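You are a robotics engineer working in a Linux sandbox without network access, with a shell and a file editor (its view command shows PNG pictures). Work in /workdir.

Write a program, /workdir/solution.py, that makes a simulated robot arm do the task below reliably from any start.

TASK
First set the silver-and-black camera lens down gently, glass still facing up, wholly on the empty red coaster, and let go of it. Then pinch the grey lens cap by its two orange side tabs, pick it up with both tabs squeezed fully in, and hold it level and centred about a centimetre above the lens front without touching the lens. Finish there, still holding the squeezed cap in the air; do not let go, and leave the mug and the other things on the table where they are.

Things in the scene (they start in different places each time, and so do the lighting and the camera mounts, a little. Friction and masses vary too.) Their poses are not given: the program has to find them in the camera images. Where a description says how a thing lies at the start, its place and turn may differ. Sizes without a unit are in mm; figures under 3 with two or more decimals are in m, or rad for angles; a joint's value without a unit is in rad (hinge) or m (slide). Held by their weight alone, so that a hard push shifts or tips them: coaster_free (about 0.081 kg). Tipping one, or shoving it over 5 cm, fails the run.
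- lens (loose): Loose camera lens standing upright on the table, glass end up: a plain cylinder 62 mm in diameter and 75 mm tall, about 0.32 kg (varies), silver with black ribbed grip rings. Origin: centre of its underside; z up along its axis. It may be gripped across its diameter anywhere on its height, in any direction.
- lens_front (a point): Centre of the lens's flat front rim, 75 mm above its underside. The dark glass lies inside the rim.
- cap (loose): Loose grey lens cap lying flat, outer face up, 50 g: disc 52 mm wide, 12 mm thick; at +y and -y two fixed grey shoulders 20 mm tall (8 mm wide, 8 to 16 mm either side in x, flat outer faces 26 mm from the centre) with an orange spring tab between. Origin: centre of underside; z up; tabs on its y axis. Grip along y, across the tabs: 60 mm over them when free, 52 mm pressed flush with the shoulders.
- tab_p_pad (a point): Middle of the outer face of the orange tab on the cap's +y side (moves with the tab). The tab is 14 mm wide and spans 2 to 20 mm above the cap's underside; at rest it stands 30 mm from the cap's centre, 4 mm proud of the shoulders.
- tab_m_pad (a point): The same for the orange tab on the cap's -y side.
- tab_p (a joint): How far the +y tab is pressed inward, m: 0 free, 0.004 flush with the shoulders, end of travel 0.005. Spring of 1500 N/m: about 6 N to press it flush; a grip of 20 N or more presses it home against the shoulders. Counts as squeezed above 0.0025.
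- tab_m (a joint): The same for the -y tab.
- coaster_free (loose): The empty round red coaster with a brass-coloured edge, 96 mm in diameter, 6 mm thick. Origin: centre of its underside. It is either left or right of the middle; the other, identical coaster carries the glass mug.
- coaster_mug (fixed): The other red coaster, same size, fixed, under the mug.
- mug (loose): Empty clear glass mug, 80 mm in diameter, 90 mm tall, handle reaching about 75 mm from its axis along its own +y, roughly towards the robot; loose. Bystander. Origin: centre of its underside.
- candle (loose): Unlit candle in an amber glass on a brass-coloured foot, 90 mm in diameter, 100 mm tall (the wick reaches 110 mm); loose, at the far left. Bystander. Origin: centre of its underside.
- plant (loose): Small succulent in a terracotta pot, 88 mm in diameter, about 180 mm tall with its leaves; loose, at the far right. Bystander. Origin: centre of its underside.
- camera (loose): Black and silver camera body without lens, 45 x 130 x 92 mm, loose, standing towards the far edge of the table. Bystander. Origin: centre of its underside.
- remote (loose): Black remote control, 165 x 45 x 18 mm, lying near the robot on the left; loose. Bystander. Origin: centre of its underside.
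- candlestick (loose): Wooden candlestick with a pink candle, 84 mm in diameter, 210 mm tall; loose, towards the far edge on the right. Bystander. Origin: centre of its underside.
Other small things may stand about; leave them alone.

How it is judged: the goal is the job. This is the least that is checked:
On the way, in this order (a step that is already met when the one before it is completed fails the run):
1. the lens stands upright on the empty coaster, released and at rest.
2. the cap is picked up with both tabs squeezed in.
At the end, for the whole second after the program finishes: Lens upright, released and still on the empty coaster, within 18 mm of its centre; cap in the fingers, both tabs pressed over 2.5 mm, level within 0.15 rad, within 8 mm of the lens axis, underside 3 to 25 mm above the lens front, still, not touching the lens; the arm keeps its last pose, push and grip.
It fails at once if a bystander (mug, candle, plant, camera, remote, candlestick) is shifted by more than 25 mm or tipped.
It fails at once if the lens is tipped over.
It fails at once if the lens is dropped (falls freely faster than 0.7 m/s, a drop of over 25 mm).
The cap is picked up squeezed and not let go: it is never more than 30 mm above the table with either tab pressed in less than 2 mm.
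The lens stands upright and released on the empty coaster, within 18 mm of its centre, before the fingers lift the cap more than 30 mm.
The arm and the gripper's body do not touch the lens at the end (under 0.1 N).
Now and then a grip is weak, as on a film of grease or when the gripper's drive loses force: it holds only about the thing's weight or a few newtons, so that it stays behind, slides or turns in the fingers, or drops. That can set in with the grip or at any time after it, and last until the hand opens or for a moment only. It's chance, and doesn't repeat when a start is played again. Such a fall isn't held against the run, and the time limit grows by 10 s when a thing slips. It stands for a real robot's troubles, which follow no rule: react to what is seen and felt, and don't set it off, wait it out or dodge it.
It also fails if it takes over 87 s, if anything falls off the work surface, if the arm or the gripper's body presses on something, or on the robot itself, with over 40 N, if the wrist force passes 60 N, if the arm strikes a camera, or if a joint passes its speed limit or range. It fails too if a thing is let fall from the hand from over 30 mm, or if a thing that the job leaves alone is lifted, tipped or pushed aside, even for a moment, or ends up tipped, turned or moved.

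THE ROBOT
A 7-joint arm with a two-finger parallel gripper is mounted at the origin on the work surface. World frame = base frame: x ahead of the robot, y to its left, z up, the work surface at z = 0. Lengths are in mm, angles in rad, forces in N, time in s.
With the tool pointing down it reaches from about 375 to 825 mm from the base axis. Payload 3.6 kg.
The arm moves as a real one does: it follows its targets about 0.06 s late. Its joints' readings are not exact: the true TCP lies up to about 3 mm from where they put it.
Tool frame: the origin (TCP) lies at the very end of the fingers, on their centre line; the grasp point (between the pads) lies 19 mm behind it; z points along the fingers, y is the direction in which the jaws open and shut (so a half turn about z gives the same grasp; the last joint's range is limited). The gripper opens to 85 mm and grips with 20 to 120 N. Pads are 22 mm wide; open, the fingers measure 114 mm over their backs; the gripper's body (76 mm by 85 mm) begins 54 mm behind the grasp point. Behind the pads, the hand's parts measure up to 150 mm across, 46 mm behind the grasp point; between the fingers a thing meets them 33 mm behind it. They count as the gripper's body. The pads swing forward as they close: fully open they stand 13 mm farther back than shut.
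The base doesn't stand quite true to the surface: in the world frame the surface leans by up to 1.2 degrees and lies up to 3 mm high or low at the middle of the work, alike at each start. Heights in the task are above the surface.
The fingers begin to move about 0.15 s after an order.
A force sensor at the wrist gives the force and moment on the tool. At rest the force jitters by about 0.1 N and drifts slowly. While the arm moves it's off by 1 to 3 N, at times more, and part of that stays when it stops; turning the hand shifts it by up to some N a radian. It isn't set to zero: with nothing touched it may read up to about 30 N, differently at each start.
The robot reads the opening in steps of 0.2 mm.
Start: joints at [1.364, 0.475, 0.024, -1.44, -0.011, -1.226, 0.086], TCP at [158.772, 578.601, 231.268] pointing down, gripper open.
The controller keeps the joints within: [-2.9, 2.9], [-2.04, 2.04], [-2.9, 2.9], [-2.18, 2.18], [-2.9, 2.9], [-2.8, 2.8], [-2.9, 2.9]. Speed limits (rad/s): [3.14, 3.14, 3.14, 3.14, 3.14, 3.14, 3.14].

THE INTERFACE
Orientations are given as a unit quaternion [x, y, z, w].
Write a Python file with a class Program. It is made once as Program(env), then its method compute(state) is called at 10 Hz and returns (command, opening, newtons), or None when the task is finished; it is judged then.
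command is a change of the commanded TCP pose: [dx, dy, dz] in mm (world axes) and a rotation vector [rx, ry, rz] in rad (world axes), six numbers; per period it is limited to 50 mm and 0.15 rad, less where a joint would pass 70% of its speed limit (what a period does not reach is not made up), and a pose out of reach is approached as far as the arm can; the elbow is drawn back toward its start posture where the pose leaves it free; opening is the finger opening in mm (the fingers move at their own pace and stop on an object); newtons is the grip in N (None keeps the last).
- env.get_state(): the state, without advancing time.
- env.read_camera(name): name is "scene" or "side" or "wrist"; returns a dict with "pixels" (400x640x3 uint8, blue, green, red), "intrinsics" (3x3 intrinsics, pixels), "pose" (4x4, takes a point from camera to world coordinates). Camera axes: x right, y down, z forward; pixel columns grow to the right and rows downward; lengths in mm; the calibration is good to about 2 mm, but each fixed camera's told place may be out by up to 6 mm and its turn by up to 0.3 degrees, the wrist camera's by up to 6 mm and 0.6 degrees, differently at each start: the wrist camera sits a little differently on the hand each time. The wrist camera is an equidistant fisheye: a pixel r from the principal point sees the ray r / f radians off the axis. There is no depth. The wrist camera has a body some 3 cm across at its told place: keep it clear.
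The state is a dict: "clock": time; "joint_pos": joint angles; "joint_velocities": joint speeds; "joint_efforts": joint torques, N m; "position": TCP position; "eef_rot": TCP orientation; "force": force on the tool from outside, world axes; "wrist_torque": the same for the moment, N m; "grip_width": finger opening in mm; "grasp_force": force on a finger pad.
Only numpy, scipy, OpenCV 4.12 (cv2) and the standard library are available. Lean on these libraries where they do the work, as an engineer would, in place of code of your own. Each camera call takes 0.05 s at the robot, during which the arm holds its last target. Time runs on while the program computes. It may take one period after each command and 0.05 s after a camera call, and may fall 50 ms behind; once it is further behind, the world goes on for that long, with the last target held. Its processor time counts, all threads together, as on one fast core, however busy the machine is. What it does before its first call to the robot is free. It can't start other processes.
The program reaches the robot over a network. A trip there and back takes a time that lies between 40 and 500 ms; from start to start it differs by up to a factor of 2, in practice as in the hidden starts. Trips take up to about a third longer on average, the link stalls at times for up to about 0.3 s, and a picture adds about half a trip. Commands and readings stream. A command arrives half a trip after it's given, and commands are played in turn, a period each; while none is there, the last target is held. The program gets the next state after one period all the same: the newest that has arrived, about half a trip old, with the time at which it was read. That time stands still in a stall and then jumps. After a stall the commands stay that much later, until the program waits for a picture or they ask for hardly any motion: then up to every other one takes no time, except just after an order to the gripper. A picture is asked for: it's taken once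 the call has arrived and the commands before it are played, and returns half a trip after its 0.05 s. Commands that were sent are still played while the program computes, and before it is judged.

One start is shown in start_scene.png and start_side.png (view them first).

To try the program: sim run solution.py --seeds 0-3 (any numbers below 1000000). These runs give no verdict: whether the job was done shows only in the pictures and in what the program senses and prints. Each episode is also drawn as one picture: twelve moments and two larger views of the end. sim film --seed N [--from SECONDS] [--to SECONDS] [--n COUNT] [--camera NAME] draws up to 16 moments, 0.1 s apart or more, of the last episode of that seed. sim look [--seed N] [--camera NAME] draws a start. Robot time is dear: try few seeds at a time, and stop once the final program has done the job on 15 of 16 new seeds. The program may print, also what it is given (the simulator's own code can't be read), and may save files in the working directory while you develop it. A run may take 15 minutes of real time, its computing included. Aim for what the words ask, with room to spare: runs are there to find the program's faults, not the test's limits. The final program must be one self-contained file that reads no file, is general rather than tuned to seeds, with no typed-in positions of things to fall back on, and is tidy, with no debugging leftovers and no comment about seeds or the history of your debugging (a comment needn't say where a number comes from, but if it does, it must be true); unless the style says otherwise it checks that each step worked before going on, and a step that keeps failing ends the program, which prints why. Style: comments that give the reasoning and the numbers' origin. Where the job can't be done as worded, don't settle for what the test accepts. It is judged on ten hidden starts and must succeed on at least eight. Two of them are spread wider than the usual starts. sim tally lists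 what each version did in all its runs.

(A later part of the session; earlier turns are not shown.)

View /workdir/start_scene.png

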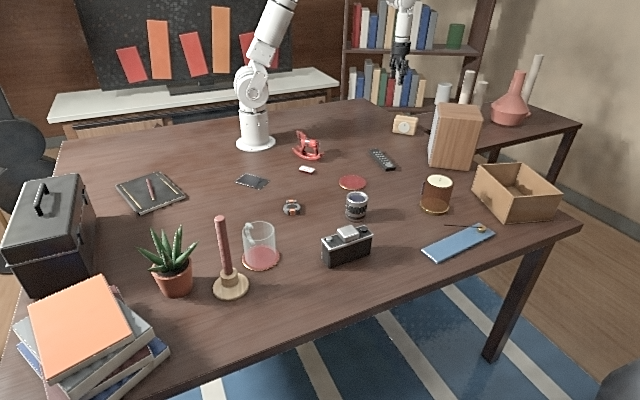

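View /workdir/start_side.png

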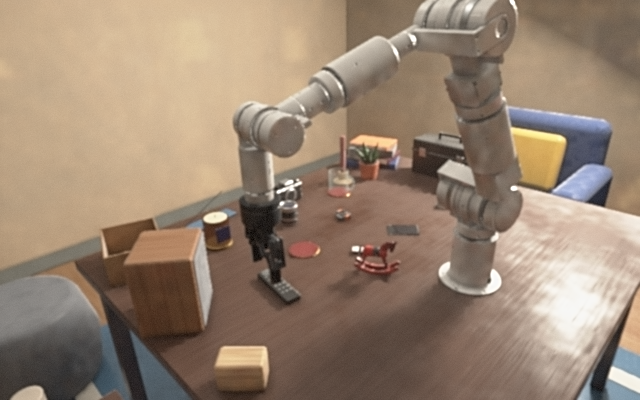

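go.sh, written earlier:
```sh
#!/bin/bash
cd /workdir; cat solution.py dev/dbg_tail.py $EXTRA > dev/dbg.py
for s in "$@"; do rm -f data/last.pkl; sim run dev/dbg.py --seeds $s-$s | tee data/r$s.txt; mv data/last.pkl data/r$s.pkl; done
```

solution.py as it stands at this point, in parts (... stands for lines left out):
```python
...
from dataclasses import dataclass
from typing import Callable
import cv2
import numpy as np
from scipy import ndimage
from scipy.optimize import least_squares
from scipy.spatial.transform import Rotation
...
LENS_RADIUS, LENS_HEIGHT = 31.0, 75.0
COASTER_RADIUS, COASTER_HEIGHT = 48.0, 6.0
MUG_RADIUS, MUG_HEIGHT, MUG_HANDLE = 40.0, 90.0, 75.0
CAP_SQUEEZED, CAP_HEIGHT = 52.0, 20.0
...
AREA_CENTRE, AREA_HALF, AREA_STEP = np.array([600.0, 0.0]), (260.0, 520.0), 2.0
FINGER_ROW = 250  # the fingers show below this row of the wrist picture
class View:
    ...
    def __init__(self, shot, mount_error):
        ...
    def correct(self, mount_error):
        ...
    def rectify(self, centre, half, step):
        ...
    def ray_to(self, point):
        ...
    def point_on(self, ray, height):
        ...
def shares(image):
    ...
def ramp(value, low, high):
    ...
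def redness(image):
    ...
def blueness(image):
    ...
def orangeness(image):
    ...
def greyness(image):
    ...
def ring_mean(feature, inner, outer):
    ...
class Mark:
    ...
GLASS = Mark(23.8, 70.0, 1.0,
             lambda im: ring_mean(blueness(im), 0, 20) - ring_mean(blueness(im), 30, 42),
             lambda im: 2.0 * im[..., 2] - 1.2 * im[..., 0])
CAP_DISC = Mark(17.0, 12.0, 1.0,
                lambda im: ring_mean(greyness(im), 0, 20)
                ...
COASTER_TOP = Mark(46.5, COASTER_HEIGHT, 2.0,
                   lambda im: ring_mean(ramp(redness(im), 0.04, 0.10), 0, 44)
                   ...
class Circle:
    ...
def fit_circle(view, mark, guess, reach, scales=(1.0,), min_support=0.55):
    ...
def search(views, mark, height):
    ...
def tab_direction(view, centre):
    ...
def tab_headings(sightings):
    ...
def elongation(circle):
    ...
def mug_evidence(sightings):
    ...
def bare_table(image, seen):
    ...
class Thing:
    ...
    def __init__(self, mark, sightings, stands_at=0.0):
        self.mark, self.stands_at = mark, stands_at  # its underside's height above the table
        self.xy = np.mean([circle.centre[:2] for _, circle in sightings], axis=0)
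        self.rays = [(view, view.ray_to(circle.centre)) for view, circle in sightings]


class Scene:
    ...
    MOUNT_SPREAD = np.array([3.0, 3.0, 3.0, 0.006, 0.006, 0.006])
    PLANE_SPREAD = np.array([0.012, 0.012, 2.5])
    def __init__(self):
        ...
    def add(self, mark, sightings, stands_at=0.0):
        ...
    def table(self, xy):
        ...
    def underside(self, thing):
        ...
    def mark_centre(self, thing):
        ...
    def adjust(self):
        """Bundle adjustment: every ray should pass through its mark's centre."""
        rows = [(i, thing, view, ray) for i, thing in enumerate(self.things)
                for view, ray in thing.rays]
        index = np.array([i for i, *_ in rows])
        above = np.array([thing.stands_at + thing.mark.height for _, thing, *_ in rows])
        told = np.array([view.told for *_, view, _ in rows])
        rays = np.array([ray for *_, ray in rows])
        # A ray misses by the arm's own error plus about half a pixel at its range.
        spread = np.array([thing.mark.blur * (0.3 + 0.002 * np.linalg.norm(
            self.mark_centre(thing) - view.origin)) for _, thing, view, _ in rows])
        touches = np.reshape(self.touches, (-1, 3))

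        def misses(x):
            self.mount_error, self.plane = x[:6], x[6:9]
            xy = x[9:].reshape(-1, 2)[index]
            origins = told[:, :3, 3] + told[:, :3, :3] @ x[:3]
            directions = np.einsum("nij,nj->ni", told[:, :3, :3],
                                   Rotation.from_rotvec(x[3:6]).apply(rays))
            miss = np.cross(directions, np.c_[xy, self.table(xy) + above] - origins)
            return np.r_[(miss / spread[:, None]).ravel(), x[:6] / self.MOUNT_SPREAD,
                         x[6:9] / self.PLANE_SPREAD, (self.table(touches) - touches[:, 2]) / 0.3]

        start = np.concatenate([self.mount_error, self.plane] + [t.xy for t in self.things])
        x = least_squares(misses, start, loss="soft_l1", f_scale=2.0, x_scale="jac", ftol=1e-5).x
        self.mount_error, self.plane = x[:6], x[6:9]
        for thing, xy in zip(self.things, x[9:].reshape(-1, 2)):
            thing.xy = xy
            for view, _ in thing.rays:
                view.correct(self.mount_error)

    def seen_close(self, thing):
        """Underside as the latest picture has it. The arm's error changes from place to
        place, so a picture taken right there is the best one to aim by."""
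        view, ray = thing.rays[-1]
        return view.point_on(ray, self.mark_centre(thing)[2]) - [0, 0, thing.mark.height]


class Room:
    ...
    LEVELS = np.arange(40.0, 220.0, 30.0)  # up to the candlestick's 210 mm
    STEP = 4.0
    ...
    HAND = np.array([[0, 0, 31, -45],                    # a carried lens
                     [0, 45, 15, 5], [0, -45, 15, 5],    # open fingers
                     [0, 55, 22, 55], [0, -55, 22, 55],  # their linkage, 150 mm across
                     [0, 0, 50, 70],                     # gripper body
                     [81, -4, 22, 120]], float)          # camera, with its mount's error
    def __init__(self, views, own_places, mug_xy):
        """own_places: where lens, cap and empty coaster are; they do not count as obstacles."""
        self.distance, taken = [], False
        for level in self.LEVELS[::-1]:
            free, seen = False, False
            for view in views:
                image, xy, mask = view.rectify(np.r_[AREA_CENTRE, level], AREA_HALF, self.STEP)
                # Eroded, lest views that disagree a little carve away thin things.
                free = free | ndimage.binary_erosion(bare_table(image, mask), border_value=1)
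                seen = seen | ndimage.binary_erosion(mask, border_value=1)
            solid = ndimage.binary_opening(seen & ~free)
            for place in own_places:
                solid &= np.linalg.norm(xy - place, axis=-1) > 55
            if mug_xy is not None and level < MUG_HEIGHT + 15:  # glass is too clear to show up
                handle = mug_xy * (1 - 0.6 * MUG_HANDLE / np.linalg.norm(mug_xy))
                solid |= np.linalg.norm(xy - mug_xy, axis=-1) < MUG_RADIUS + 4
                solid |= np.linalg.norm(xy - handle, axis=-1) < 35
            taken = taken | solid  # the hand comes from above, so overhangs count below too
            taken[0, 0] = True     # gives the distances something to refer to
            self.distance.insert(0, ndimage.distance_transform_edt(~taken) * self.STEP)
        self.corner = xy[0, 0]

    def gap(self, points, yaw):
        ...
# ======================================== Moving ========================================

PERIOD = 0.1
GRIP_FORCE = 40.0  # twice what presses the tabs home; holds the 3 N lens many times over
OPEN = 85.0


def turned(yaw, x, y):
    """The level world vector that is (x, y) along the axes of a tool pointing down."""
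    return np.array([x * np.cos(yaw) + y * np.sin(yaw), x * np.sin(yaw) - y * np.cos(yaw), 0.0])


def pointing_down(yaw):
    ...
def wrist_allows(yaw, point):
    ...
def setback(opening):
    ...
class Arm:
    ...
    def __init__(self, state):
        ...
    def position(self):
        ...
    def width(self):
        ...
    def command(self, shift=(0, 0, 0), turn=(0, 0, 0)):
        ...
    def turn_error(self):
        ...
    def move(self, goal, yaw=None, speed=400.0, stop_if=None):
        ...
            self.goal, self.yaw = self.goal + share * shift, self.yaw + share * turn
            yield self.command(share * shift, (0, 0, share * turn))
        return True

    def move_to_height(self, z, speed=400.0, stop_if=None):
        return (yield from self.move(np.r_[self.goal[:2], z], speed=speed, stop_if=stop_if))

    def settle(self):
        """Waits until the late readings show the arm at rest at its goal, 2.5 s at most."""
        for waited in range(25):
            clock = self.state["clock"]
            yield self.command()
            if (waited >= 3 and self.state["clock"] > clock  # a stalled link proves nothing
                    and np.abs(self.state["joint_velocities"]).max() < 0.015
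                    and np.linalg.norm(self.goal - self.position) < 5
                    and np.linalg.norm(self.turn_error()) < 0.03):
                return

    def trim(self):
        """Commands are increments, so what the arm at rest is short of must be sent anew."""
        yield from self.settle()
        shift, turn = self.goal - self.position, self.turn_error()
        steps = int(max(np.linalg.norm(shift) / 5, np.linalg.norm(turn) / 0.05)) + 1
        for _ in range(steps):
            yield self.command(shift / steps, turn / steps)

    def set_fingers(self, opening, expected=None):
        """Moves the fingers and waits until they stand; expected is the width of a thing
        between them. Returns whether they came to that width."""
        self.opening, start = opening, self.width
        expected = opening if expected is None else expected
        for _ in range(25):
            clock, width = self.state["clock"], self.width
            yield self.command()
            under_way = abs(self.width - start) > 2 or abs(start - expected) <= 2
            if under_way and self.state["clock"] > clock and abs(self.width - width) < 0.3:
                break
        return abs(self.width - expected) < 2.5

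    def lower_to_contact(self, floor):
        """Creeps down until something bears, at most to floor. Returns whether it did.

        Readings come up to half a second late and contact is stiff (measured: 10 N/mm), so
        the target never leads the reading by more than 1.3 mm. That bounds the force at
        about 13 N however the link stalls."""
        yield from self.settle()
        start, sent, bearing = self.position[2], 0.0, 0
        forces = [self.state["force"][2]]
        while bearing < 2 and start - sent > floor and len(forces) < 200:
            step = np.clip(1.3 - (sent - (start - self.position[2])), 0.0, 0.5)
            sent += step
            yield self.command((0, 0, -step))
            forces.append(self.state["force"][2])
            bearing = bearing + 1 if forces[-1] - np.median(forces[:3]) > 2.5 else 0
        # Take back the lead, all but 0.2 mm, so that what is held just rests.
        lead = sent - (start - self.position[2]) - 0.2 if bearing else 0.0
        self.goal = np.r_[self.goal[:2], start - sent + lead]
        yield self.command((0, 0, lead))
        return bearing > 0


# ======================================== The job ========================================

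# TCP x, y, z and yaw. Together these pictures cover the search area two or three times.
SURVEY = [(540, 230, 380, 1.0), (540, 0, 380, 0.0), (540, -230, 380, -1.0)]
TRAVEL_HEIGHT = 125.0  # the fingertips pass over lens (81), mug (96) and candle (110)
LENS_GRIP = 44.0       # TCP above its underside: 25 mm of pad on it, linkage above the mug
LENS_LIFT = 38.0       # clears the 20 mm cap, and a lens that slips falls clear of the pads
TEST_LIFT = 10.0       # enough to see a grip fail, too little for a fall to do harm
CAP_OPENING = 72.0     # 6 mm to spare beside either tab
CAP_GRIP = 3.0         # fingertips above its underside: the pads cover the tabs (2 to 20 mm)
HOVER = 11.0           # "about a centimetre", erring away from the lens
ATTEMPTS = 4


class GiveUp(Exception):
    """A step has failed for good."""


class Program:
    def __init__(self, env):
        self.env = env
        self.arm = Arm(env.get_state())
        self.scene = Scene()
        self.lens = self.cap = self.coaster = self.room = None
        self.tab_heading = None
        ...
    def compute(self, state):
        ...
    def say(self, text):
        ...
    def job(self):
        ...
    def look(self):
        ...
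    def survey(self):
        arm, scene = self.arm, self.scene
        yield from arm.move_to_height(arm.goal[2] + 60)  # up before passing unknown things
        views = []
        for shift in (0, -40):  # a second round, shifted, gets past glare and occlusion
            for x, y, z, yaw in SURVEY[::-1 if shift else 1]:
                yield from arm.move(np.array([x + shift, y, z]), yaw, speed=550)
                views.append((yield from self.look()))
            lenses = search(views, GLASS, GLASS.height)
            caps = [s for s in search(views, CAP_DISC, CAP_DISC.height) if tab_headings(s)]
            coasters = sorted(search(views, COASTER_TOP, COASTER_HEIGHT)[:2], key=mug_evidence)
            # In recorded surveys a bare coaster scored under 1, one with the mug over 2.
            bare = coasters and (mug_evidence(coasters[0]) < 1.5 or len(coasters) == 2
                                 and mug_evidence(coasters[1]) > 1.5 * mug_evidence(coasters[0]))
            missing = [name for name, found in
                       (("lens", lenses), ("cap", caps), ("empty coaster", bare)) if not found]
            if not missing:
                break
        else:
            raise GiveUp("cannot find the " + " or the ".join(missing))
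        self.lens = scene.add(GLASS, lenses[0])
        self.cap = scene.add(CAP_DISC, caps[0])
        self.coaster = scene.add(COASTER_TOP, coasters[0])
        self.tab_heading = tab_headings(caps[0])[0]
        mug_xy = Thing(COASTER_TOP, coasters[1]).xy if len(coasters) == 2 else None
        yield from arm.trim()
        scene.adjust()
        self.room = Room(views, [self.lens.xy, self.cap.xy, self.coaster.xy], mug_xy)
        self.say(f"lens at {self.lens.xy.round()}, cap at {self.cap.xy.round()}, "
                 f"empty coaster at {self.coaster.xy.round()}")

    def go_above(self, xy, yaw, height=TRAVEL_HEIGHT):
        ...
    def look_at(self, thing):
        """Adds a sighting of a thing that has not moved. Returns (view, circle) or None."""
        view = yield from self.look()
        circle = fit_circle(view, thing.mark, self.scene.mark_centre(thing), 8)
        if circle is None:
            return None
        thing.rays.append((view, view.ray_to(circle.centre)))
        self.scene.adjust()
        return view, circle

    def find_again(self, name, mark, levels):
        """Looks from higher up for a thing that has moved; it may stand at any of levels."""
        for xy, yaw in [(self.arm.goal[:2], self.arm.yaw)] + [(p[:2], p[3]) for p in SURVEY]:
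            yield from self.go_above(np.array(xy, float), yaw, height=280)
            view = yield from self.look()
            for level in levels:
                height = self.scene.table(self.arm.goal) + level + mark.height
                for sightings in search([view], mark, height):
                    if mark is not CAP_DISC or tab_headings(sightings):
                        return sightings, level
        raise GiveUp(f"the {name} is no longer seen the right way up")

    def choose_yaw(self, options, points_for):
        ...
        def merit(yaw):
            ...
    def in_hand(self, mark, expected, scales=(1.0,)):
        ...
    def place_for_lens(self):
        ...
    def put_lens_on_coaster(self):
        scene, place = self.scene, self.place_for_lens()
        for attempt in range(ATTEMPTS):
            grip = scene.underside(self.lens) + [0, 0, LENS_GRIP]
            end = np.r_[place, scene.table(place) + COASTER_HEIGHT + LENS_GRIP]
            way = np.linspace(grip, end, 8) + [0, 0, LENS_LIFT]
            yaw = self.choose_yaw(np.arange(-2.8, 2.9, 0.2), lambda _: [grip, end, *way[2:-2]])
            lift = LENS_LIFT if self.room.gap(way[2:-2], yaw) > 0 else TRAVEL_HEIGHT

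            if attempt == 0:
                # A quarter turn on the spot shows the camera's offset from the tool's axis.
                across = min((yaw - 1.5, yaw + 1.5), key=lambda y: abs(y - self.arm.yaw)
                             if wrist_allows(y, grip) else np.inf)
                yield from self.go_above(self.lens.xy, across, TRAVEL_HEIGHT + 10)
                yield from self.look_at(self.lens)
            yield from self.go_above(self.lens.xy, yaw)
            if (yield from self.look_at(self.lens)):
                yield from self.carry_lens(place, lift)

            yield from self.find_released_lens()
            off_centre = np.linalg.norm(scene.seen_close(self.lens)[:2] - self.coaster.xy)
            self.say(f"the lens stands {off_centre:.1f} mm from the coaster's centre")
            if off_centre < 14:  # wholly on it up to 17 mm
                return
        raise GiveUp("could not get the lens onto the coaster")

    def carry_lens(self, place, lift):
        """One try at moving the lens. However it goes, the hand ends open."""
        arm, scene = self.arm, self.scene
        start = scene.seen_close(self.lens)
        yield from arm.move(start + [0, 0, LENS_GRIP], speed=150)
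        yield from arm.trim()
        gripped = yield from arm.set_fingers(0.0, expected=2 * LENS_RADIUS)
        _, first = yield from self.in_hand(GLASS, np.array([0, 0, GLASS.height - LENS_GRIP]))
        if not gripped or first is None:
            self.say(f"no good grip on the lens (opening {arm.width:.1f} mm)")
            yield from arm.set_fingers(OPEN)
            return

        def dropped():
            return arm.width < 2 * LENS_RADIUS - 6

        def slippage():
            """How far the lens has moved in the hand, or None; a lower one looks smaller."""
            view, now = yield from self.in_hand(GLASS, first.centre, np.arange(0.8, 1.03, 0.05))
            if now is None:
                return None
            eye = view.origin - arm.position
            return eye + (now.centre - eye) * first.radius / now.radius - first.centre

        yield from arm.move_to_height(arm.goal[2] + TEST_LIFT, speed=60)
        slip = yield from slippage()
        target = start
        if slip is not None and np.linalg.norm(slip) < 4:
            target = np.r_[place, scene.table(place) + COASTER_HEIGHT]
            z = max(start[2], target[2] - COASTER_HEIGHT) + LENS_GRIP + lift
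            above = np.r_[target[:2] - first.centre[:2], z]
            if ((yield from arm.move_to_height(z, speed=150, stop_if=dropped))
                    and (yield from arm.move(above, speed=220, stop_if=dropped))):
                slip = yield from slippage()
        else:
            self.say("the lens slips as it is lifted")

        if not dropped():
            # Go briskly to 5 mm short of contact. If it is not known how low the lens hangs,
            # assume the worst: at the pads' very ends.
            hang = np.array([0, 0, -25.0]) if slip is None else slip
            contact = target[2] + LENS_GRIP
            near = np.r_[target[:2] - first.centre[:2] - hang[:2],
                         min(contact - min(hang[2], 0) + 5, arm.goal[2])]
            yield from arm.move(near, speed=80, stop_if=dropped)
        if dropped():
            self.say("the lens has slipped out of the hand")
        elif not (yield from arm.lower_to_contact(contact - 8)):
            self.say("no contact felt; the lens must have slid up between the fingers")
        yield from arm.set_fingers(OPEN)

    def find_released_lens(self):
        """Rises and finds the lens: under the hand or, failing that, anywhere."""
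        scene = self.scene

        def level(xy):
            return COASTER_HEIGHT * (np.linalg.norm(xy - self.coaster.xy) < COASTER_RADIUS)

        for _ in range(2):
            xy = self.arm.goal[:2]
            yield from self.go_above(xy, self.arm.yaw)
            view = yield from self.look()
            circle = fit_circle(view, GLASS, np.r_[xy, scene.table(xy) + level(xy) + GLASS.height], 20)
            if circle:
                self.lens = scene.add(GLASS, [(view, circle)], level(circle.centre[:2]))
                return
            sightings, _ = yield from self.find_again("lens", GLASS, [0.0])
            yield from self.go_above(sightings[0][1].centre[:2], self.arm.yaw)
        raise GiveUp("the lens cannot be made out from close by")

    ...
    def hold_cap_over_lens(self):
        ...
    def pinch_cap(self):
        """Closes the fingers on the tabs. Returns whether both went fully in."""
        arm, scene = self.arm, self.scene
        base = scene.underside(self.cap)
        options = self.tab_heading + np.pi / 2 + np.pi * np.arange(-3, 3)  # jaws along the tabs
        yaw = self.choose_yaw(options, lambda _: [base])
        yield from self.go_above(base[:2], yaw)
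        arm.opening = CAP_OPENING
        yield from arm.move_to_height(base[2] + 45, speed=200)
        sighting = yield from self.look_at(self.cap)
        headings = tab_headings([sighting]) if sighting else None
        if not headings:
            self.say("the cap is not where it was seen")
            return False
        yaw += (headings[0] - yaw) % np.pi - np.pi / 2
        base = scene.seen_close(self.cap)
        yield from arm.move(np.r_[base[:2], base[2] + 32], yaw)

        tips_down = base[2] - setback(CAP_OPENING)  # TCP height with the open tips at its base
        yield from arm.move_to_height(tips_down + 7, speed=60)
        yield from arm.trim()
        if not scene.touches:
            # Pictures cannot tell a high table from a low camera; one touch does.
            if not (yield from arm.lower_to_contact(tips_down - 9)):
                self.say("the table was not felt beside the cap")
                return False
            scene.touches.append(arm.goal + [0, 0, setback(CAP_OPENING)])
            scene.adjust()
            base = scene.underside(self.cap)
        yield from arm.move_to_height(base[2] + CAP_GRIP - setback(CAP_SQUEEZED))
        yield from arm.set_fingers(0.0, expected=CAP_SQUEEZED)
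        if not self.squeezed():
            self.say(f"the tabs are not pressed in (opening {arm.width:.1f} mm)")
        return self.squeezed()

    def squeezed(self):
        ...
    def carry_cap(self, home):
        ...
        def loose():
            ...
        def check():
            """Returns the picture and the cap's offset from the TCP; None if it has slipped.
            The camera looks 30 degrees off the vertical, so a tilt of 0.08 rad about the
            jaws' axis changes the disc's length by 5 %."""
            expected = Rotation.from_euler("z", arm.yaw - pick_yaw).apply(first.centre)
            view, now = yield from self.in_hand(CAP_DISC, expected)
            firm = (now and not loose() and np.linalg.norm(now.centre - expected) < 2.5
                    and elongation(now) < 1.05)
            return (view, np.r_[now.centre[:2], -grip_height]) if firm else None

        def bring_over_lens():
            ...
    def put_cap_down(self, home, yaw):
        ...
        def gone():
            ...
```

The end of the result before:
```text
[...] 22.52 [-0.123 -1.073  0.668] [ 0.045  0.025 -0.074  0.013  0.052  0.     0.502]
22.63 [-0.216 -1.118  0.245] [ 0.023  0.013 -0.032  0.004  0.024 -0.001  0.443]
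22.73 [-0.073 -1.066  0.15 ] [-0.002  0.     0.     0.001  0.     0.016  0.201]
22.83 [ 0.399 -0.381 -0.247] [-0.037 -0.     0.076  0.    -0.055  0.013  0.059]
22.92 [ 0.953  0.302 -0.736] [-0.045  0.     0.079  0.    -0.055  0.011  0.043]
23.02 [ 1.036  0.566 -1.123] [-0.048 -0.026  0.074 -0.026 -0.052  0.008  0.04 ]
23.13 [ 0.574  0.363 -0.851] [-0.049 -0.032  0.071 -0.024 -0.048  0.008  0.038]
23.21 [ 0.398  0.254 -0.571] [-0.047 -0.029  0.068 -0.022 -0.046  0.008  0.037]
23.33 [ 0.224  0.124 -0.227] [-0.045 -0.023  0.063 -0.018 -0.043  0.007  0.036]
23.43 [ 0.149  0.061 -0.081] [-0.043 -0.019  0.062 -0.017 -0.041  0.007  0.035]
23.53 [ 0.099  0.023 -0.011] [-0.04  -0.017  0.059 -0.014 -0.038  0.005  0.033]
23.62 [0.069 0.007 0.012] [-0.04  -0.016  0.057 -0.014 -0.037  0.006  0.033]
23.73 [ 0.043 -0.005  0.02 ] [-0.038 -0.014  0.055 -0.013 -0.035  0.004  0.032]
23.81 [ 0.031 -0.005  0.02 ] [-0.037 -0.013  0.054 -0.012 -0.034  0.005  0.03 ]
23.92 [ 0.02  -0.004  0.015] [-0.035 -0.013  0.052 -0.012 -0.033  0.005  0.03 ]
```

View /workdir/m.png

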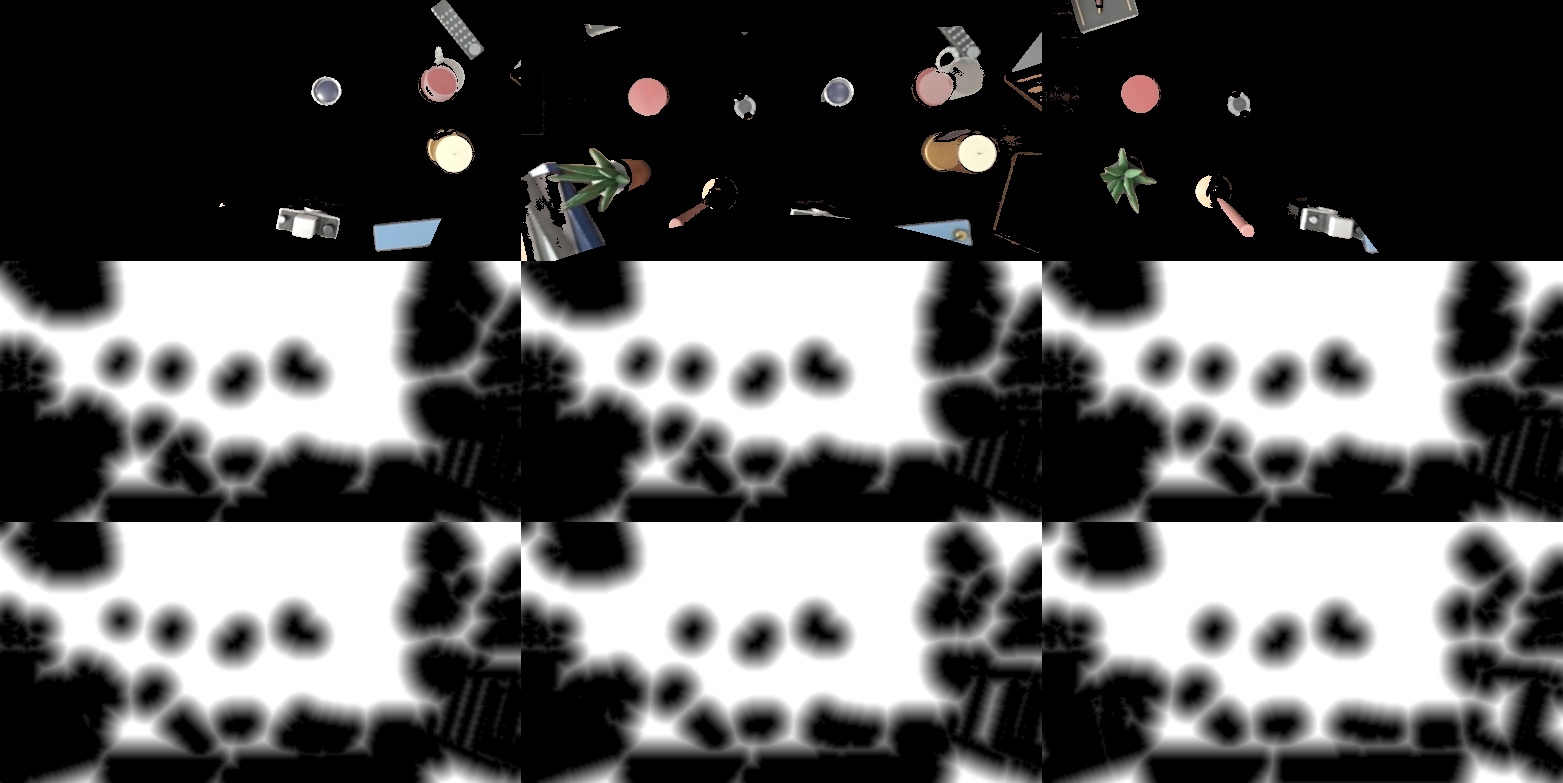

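```bash
cd /workdir; python3 - <<'E'
s=open('solution.py').read()
def rep(a,b):
    global s
    assert s.count(a)==1,(s.count(a),a)
    s=s.replace(a,b)
# survey with one yaw
rep('''# TCP x, y, z and yaw. Together these pictures cover the search area two or three times.
SURVEY = [(540, 230, 380, 1.0), (540, 0, 380, 0.0), (540, -230, 380, -1.0)]''','''# TCP places, at yaw 0, from each of which the fisheye takes in most of the search area.
SURVEY = np.array([(545.0, 250.0, 370.0), (545.0, 0.0, 370.0), (545.0, -250.0, 370.0)])''')
rep('''        for shift in (0, -40):  # a second round, shifted, gets past glare and occlusion
            for x, y, z, yaw in SURVEY[::-1 if shift else 1]:
                yield from arm.move(np.array([x + shift, y, z]), yaw, speed=550)
''','''        # A second round, from other places, gets past glare and sees nearer the base.
        for places in (SURVEY, SURVEY[::-1] * [1, 0.7, 1] - [80, 0, 0]):
            for place in places:
                yield from arm.move(place, 0.0, speed=550)
''')
rep("[(p[:2], p[3]) for p in SURVEY]","[(p[:2], 0.0) for p in SURVEY]")
rep("self.go_above(np.array(xy, float), yaw, height=280)","self.go_above(xy, yaw, height=280)")
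rep('''            free, seen = False, False
''','''            free, seen = False, 0
''')
rep('''                seen = seen | ndimage.binary_erosion(mask, border_value=1)
            solid = ndimage.binary_opening(seen & ~free)
''','''                seen = seen + ndimage.binary_erosion(mask, border_value=1)
            # One view alone cannot tell flat from tall. What is not seen twice is taken to
            # be free near the base, and to be occupied at the far side, where tall things are.
            solid = ndimage.binary_opening(~free & ((seen > 1) | (xy[..., 0] > AREA_CENTRE[0])))
''')
rep('''            taken[0, 0] = True     # gives the distances something to refer to
''','')
# settle
a=s.index("    def settle(self):");b=s.index("    def set_fingers")
s=s[:a]+'''    def settle(self):
        """Waits until the late readings show the TCP at rest at its goal.

        Joint speeds are no guide, as the elbow keeps drifting back to its posture. The TCP
        overshoots by up to 3 mm for about a second; pictures come with their own pose and
        need not wait for that."""
        for waited in range(20):
            clock, before = self.state["clock"], self.position
            yield self.command()
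            passed = self.state["clock"] - clock  # zero while the link stalls
            if (waited >= 3 and np.linalg.norm(self.position - before) < 15 * passed
                    and np.linalg.norm(self.goal - self.position) < 4.5
                    and np.linalg.norm(self.turn_error()) < 0.02):
                return
        yield from self.trim()

    def trim(self):
        """Commands are increments, so what the arm at rest is short of must be sent anew."""
        shift, turn = self.goal - self.position, self.turn_error()
        if np.linalg.norm(shift) > 25:
            raise GiveUp(f"the arm does not reach {self.goal.round()}")
        steps = int(max(np.linalg.norm(shift) / 5, np.linalg.norm(turn) / 0.05)) + 1
        for _ in range(steps):
            yield self.command(shift / steps, turn / steps)

'''+s[b:]
rep('''class GiveUp(Exception):
    """A step has failed for good."""


''','')
rep('''def turned(yaw''','''class GiveUp(Exception):
    """A step has failed for good."""


def turned(yaw''')
rep('''        yield from arm.trim()
        scene.adjust()
''','''        # The first reading, from which the goal was counted, is a millimetre or two off.
        yield from arm.settle()
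        yield from arm.trim()
        scene.adjust()
''')
rep('''speed=150)
        yield from arm.trim()
''','''speed=150)
        yield from arm.settle()
''')
rep('''speed=60)
        yield from arm.trim()
''','''speed=60)
''')
rep('''            yield from arm.trim()
            return bool''','''            yield from arm.settle()
            return bool''')
rep('''        yield from arm.set_fingers(0.0, expected=CAP_SQUEEZED)
''','''        yield from arm.settle()
        yield from arm.set_fingers(0.0, expected=CAP_SQUEEZED)
''')
rep("more than 1.3 mm. That bounds the force at\n        about 13 N","more than 1.8 mm. That bounds the force at\n        about 18 N")
rep("np.clip(1.3 -","np.clip(1.8 -")
rep("elongation(now) < 1.05","elongation(now) < 1.06")
rep("a tilt of 0.08 rad about the\n            jaws' axis changes the disc's length by 5 %","a tilt of 0.1 rad about the\n            jaws' axis changes the disc's length by 6 %")
# size cue
rep('''        self.rays = [(view, view.ray_to(circle.centre)) for view, circle in sightings]
''','''        self.rays = []
        for sighting in sightings:
            self.add(*sighting)

    def add(self, view, circle):
        """Keeps the ray to the circle, and the range that follows from its apparent size."""
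        distance = np.linalg.norm(circle.centre - view.origin) * self.mark.radius / circle.radius
        self.rays.append((view, view.ray_to(circle.centre), distance))
''')
a=s.index("        rows = [(i, thing");b=s.index("        touches = np.reshape")
s=s[:a]+'''        index, above, blur, told, rays, ranges = map(np.array, zip(*[
            (i, thing.stands_at + thing.mark.height, thing.mark.blur, view.told, ray, distance)
            for i, thing in enumerate(self.things) for view, ray, distance in thing.rays]))
        # A ray misses by the arm's own error plus about half a pixel at its range. The range
        # is good to 1 mm from 150 mm away, but blur soon spoils it farther off.
        sideways = blur * (0.3 + 0.002 * ranges)
        lengthways = blur * (ranges / 150) ** 3
'''+s[b:]
rep('''            miss = np.cross(directions, np.c_[xy, self.table(xy) + above] - origins)
            return np.r_[(miss / spread[:, None]).ravel(), x[:6] / self.MOUNT_SPREAD,
                         x[6:9] / self.PLANE_SPREAD, (self.table(touches) - touches[:, 2]) / 0.3]
''','''            to_marks = np.c_[xy, self.table(xy) + above] - origins
            return np.r_[(np.cross(directions, to_marks) / sideways[:, None]).ravel(),
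                         (np.linalg.norm(to_marks, axis=1) - ranges) / lengthways,
                         (self.table(touches) - touches[:, 2]) / 0.3,
                         x[:6] / self.MOUNT_SPREAD, x[6:9] / self.PLANE_SPREAD]
''')
rep("for view, _ in thing.rays:","for view, *_ in thing.rays:")
rep("view, ray = thing.rays[-1]","view, ray, _ = thing.rays[-1]")
rep("thing.rays.append((view, view.ray_to(circle.centre)))","thing.add(view, circle)")
open('solution.py','w').write(s)
E
python3 -c "
import pickle,cv2,numpy as np
V=pickle.load(open('data/r0.pkl','rb'))[0]
cv2.imwrite('z.png',np.hstack([cv2.resize(V[k][0]['pixels'][170:350,240:430],None,fx=4,fy=4,interpolation=cv2.INTER_CUBIC) for k in (11,13)]))"
dev/go.sh 10 18
```

View /workdir/z.png

```text
seed 10: ran (60.15 s, 0.5 s of it while the program computed)
  peaks (forces smoothed over 0.04 s; joint_speed as a share of its limit): {'wrist_N': 11.17, 'joint_speed': 0.4}
  printed:
       mount [ 0.02  0.54 -1.73  0.04  0.04  0.27] plane [-0.19  0.04 -1.25]
    [  9.0 s] lens at [681. -28.], cap at [556.  26.], empty coaster at [ 625. -243.]
       yaw 0.60 gap -14
       mount [ 3.39 -1.08 -2.57  0.31  0.1   0.27] plane [-0.22  0.04 -1.37]
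       11.5 close [685.93 -32.27  -1.71] BA [685.66 -32.27] r 23.66 sup 0.96
       mount [ 2.89 -1.4  -2.75  0.33  0.15  0.29] plane [-0.24  0.03 -1.4 ]
       14.1 close [686.22 -32.4   -1.77] BA [686.17 -32.35] r 23.71 sup 0.93
       17.0 hand w 61.0 f 32 0.4 -0.0 r 23.61 sup 0.88 el 1.017 tcp [686.58 -32.52  42.28]
       18.2 hand w 60.5 f 32 6.3 -0.4 r 21.88 sup 0.90 el 1.014 tcp [685.83 -32.49  52.02]
    [ 18.2 s] the lens slips as it is lifted
       contact True from 52.2 at 52.5 floor 34.2 took 1.3
    [ 22.4 s] the lens stands 221.6 mm from the coaster's centre
       yaw 0.80 gap -16
       mount [ 2.9  -1.51 -2.89  0.31  0.15  0.29] plane [-0.27  0.04 -1.45]
       23.5 close [686.51 -32.95  -1.88] BA [686.5  -32.98] r 23.65 sup 0.94
       26.5 hand w 60.7 f 44 0.3 -0.1 r 23.78 sup 0.89 el 1.015 tcp [686.41 -33.04  41.49]
       27.8 hand w 60.7 f 44 0.5 -0.1 r 23.72 sup 0.89 el 1.017 tcp [686.65 -32.92  51.49]
       31.4 hand w 60.7 f 44 1.8 -0.7 r 23.79 sup 0.88 el 1.023 tcp [ 626.42 -240.13  166.6 ]
       contact True from 53.3 at 44.7 floor 40.3 took 3.1
    [ 39.3 s] the lens stands 5.7 mm from the coaster's centre
       yaw 2.20 gap 122
       mount [ 3.01 -1.9  -3.38  0.25  0.19  0.29] plane [-0.08  0.34 -1.62]
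       42.4 close [560.66  21.51  -1.43] BA [560.69  21.61] r 16.80 sup 0.93
       contact True from -2.8 at -11.0 floor -18.8 took 3.4
       mount [ 3.01 -2.23 -2.39  0.25  0.19  0.29] plane [-0.02  0.31 -2.79]
       49.5 hand w 50.9 f 42 0.9 -0.0 r 16.87 sup 0.88 el 1.023 tcp [561.08  21.58  -1.69]
       50.6 hand w 50.9 f 42 1.1 -0.1 r 16.82 sup 0.88 el 1.020 tcp [560.79  21.51   7.26]
       yaw -0.31 gap -11
       55.4 hand w 50.9 f 42 0.9 -0.6 r 16.69 sup 0.92 el 1.023 tcp [ 587.64 -231.77  102.36]
       57.9 hand w 50.9 f 42 0.8 0.1 r 16.64 sup 0.93 el 1.018 tcp [ 624.06 -245.02   87.89]
    [ 57.9 s] done: the cap is held above the lens (opening 50.9 mm)
seed 10 drawn, picture: /workdir/pics/film_10_10.png
1 run
seed 18: ran (44.14 s, 0.47 s of it while the program computed)
  peaks (forces smoothed over 0.04 s; joint_speed as a share of its limit): {'wrist_N': 10.82, 'joint_speed': 0.42}
  printed:
       mount [-0.02 -0.43  1.35 -0.01  0.18 -0.12] plane [0.08 0.57 0.98]
    [  8.9 s] lens at [549. -36.], cap at [575. 119.], empty coaster at [630. 207.]
       yaw -1.00 gap 46
       mount [-1.61 -0.79  0.99  0.18  0.14 -0.12] plane [0.1  0.65 0.83]
       11.1 close [551.59 -34.4    0.35] BA [551.36 -34.41] r 23.74 sup 0.97
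       mount [-1.47 -2.57  0.49  0.16  0.03 -0.15] plane [0.12 0.72 0.85]
       13.5 close [552.95 -33.18   0.34] BA [552.93 -33.31] r 23.72 sup 0.96
       16.2 hand w 60.5 f 43 0.4 0.2 r 23.53 sup 0.90 el 1.017 tcp [552.8  -33.31  44.27]
       17.3 hand w 60.5 f 44 0.4 0.3 r 23.54 sup 0.89 el 1.018 tcp [552.67 -33.36  54.22]
       20.3 hand w 60.5 f 44 -0.1 0.1 r 23.53 sup 0.99 el 1.014 tcp [629.86 207.54  85.26]
       contact True from 58.5 at 53.0 floor 45.5 took 2.2
    [ 25.5 s] the lens stands 5.2 mm from the coaster's centre
       yaw 0.43 gap 71
       mount [-1.65 -2.76  0.29  0.13  0.08 -0.13] plane [0.06 0.53 0.75]
       28.6 close [578.94 121.5    1.85] BA [578.96 121.62] r 16.88 sup 0.99
       contact True from 0.5 at -10.5 floor -15.5 took 3.8
       mount [-1.69 -3.82  3.49  0.13  0.1  -0.13] plane [ 0.23  0.24 -2.48]
       35.8 hand w 50.9 f 42 0.6 0.0 r 16.88 sup 0.85 el 1.013 tcp [579.16 121.45  -0.97]
       36.8 hand w 50.9 f 42 0.6 0.1 r 16.84 sup 0.85 el 1.017 tcp [578.8  121.35   7.83]
       yaw 1.68 gap 34
       39.8 hand w 50.9 f 42 -1.3 0.4 r 16.94 sup 0.89 el 1.014 tcp [633.36 167.07 105.09]
       42.1 hand w 50.9 f 42 0.8 -0.2 r 16.84 sup 0.89 el 1.010 tcp [629.08 207.29  90.34]
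    [ 42.1 s] done: the cap is held above the lens (opening 50.9 mm)
seed 18 drawn, picture: /workdir/pics/film_11_18.png
1 run
```

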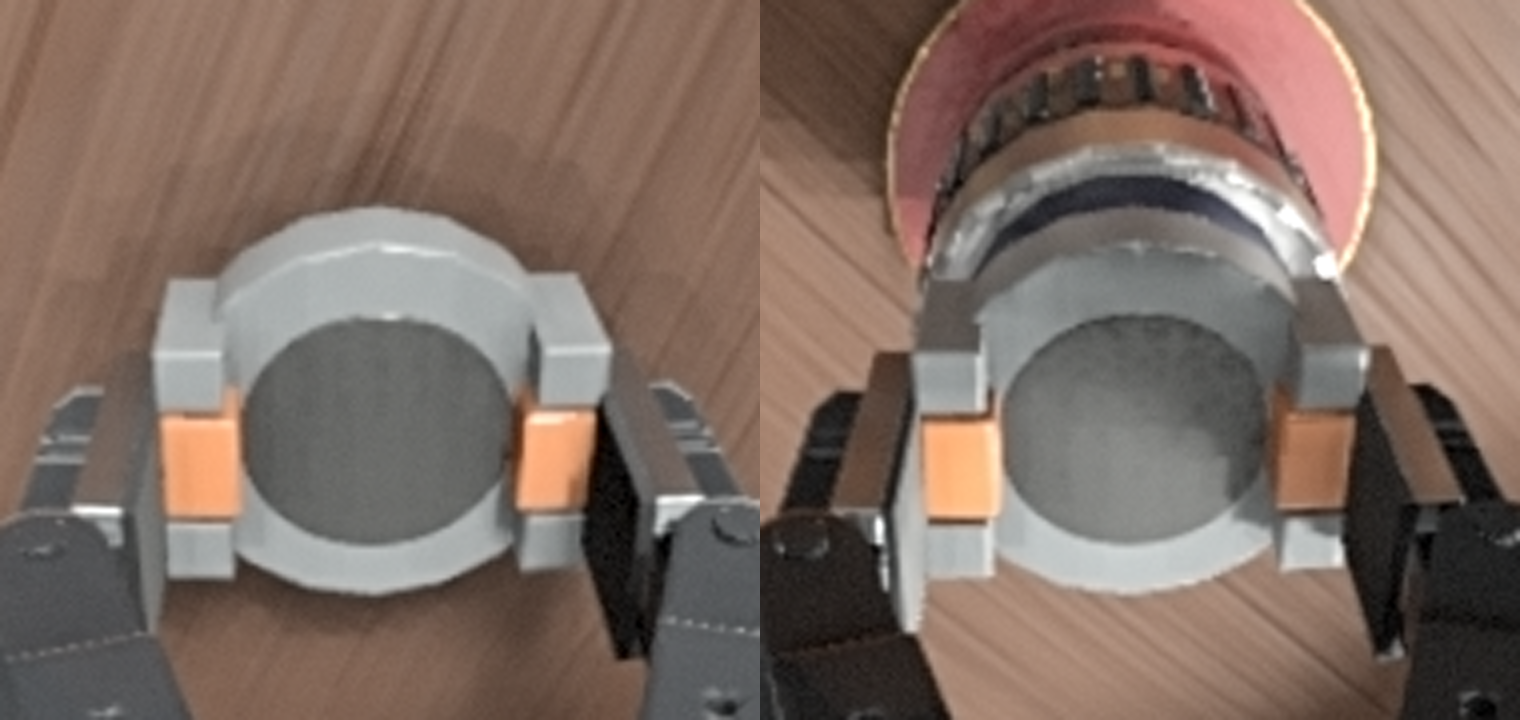

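```bash
cd /workdir; python3 - <<'E'
s=open('solution.py').read()
def rep(a,b):
    global s
    assert s.count(a)==1,(s.count(a),a)
    s=s.replace(a,b)
a=s.index("        self.distance, taken = [], False");b=s.index("        self.corner = xy[0, 0]")
s=s[:a]+'''        slices = []
        for level in self.LEVELS:
            free, seen = False, 0
            for view in views:
                image, xy, mask = view.rectify(np.r_[AREA_CENTRE, level], AREA_HALF, self.STEP)
                # Eroded, lest views that disagree a little carve away thin things.
                free = free | ndimage.binary_erosion(bare_table(image, mask), border_value=1)
                seen = seen + ndimage.binary_erosion(mask, border_value=1)
            # One view alone cannot tell flat from tall: there, what stands on the level below
            # is taken to go on upward. Of the lowest level only the far side, where the tall
            # things are, is assumed to be occupied.
            below = slices[-1] if slices else xy[..., 0] > AREA_CENTRE[0]
            solid = ndimage.binary_opening(~free & ((seen > 1) | below))
            for place in own_places:
                solid &= np.linalg.norm(xy - place, axis=-1) > 55
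            slices.append(solid)
        # The hand comes from above, so overhanging leaves count on the levels below too.
        slices = np.logical_or.accumulate(slices[::-1])[::-1]
        if mug_xy is not None:  # glass is too clear to show up; its handle faces the robot
            handle = mug_xy * (1 - 0.6 * MUG_HANDLE / np.linalg.norm(mug_xy))
            slices[self.LEVELS < MUG_HEIGHT + 15] |= (
                (np.linalg.norm(xy - mug_xy, axis=-1) < MUG_RADIUS + 4)
                | (np.linalg.norm(xy - handle, axis=-1) < 35))
        self.distance = [ndimage.distance_transform_edt(~solid) * self.STEP for solid in slices]
'''+s[b:]
rep('''        scene, place = self.scene, self.place_for_lens()
''','''        scene = self.scene
''')
rep('''            end = np.r_[place, scene.table(place) + COASTER_HEIGHT + LENS_GRIP]
''','''            end = scene.mark_centre(self.coaster) + [0, 0, LENS_GRIP]
''')
rep("yield from self.carry_lens(place, lift)","yield from self.carry_lens(self.place_for_lens(), lift)")
open('solution.py','w').write(s)
E
cat > dev/t4.py <<'E'
import pickle,sys;sys.path.insert(0,'.')
from solution import *
rows=[];Z=[]
for s,own in ((10,[(681,-28),(556,26),(625,-243)]),(18,[(549,-36),(575,119),(630,207)])):
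    V,L,D=pickle.load(open(f'data/r{s}.pkl','rb'))
    vs=[View(v[0],np.zeros(6)) for v in V[:3]]
    r=Room(vs,np.array(own),None)
    im=np.uint8(vs[1].rectify(np.r_[AREA_CENTRE,0],AREA_HALF,2)[0])
    rows.append(np.hstack([im]+[cv2.resize(np.uint8(np.dstack([x>0 for x in d]))*255,(521,261),interpolation=0) for d in (r.distance[:3],r.distance[3:])]))
    c,st,me=V[-5];v=View(c,me);R=Rotation.from_quat(st['eef_rot'])
    z=cv2.resize(c['pixels'],None,fx=4,fy=4,interpolation=cv2.INTER_CUBIC)
    for y in (-26,26):
      for x in (-11,11):
        for d in (3.4,20.4,40.9):
            p=v.ray_to(st['position']+R.apply([x,y,-d]));t=np.arccos(p[2]);u=v.K[:2,2]+v.K[0,0]*t*p[:2]/np.hypot(*p[:2])
            cv2.circle(z,tuple(int(k) for k in u*4+1.5),3,(0,255,0),-1)
    Z.append(z[800:1450,930:1711])
z=np.hstack(Z);cv2.imwrite('m.png',np.vstack([r[:,:1562] for r in rows]+[z]))
E
python3 dev/t4.py
```

View /workdir/m.png

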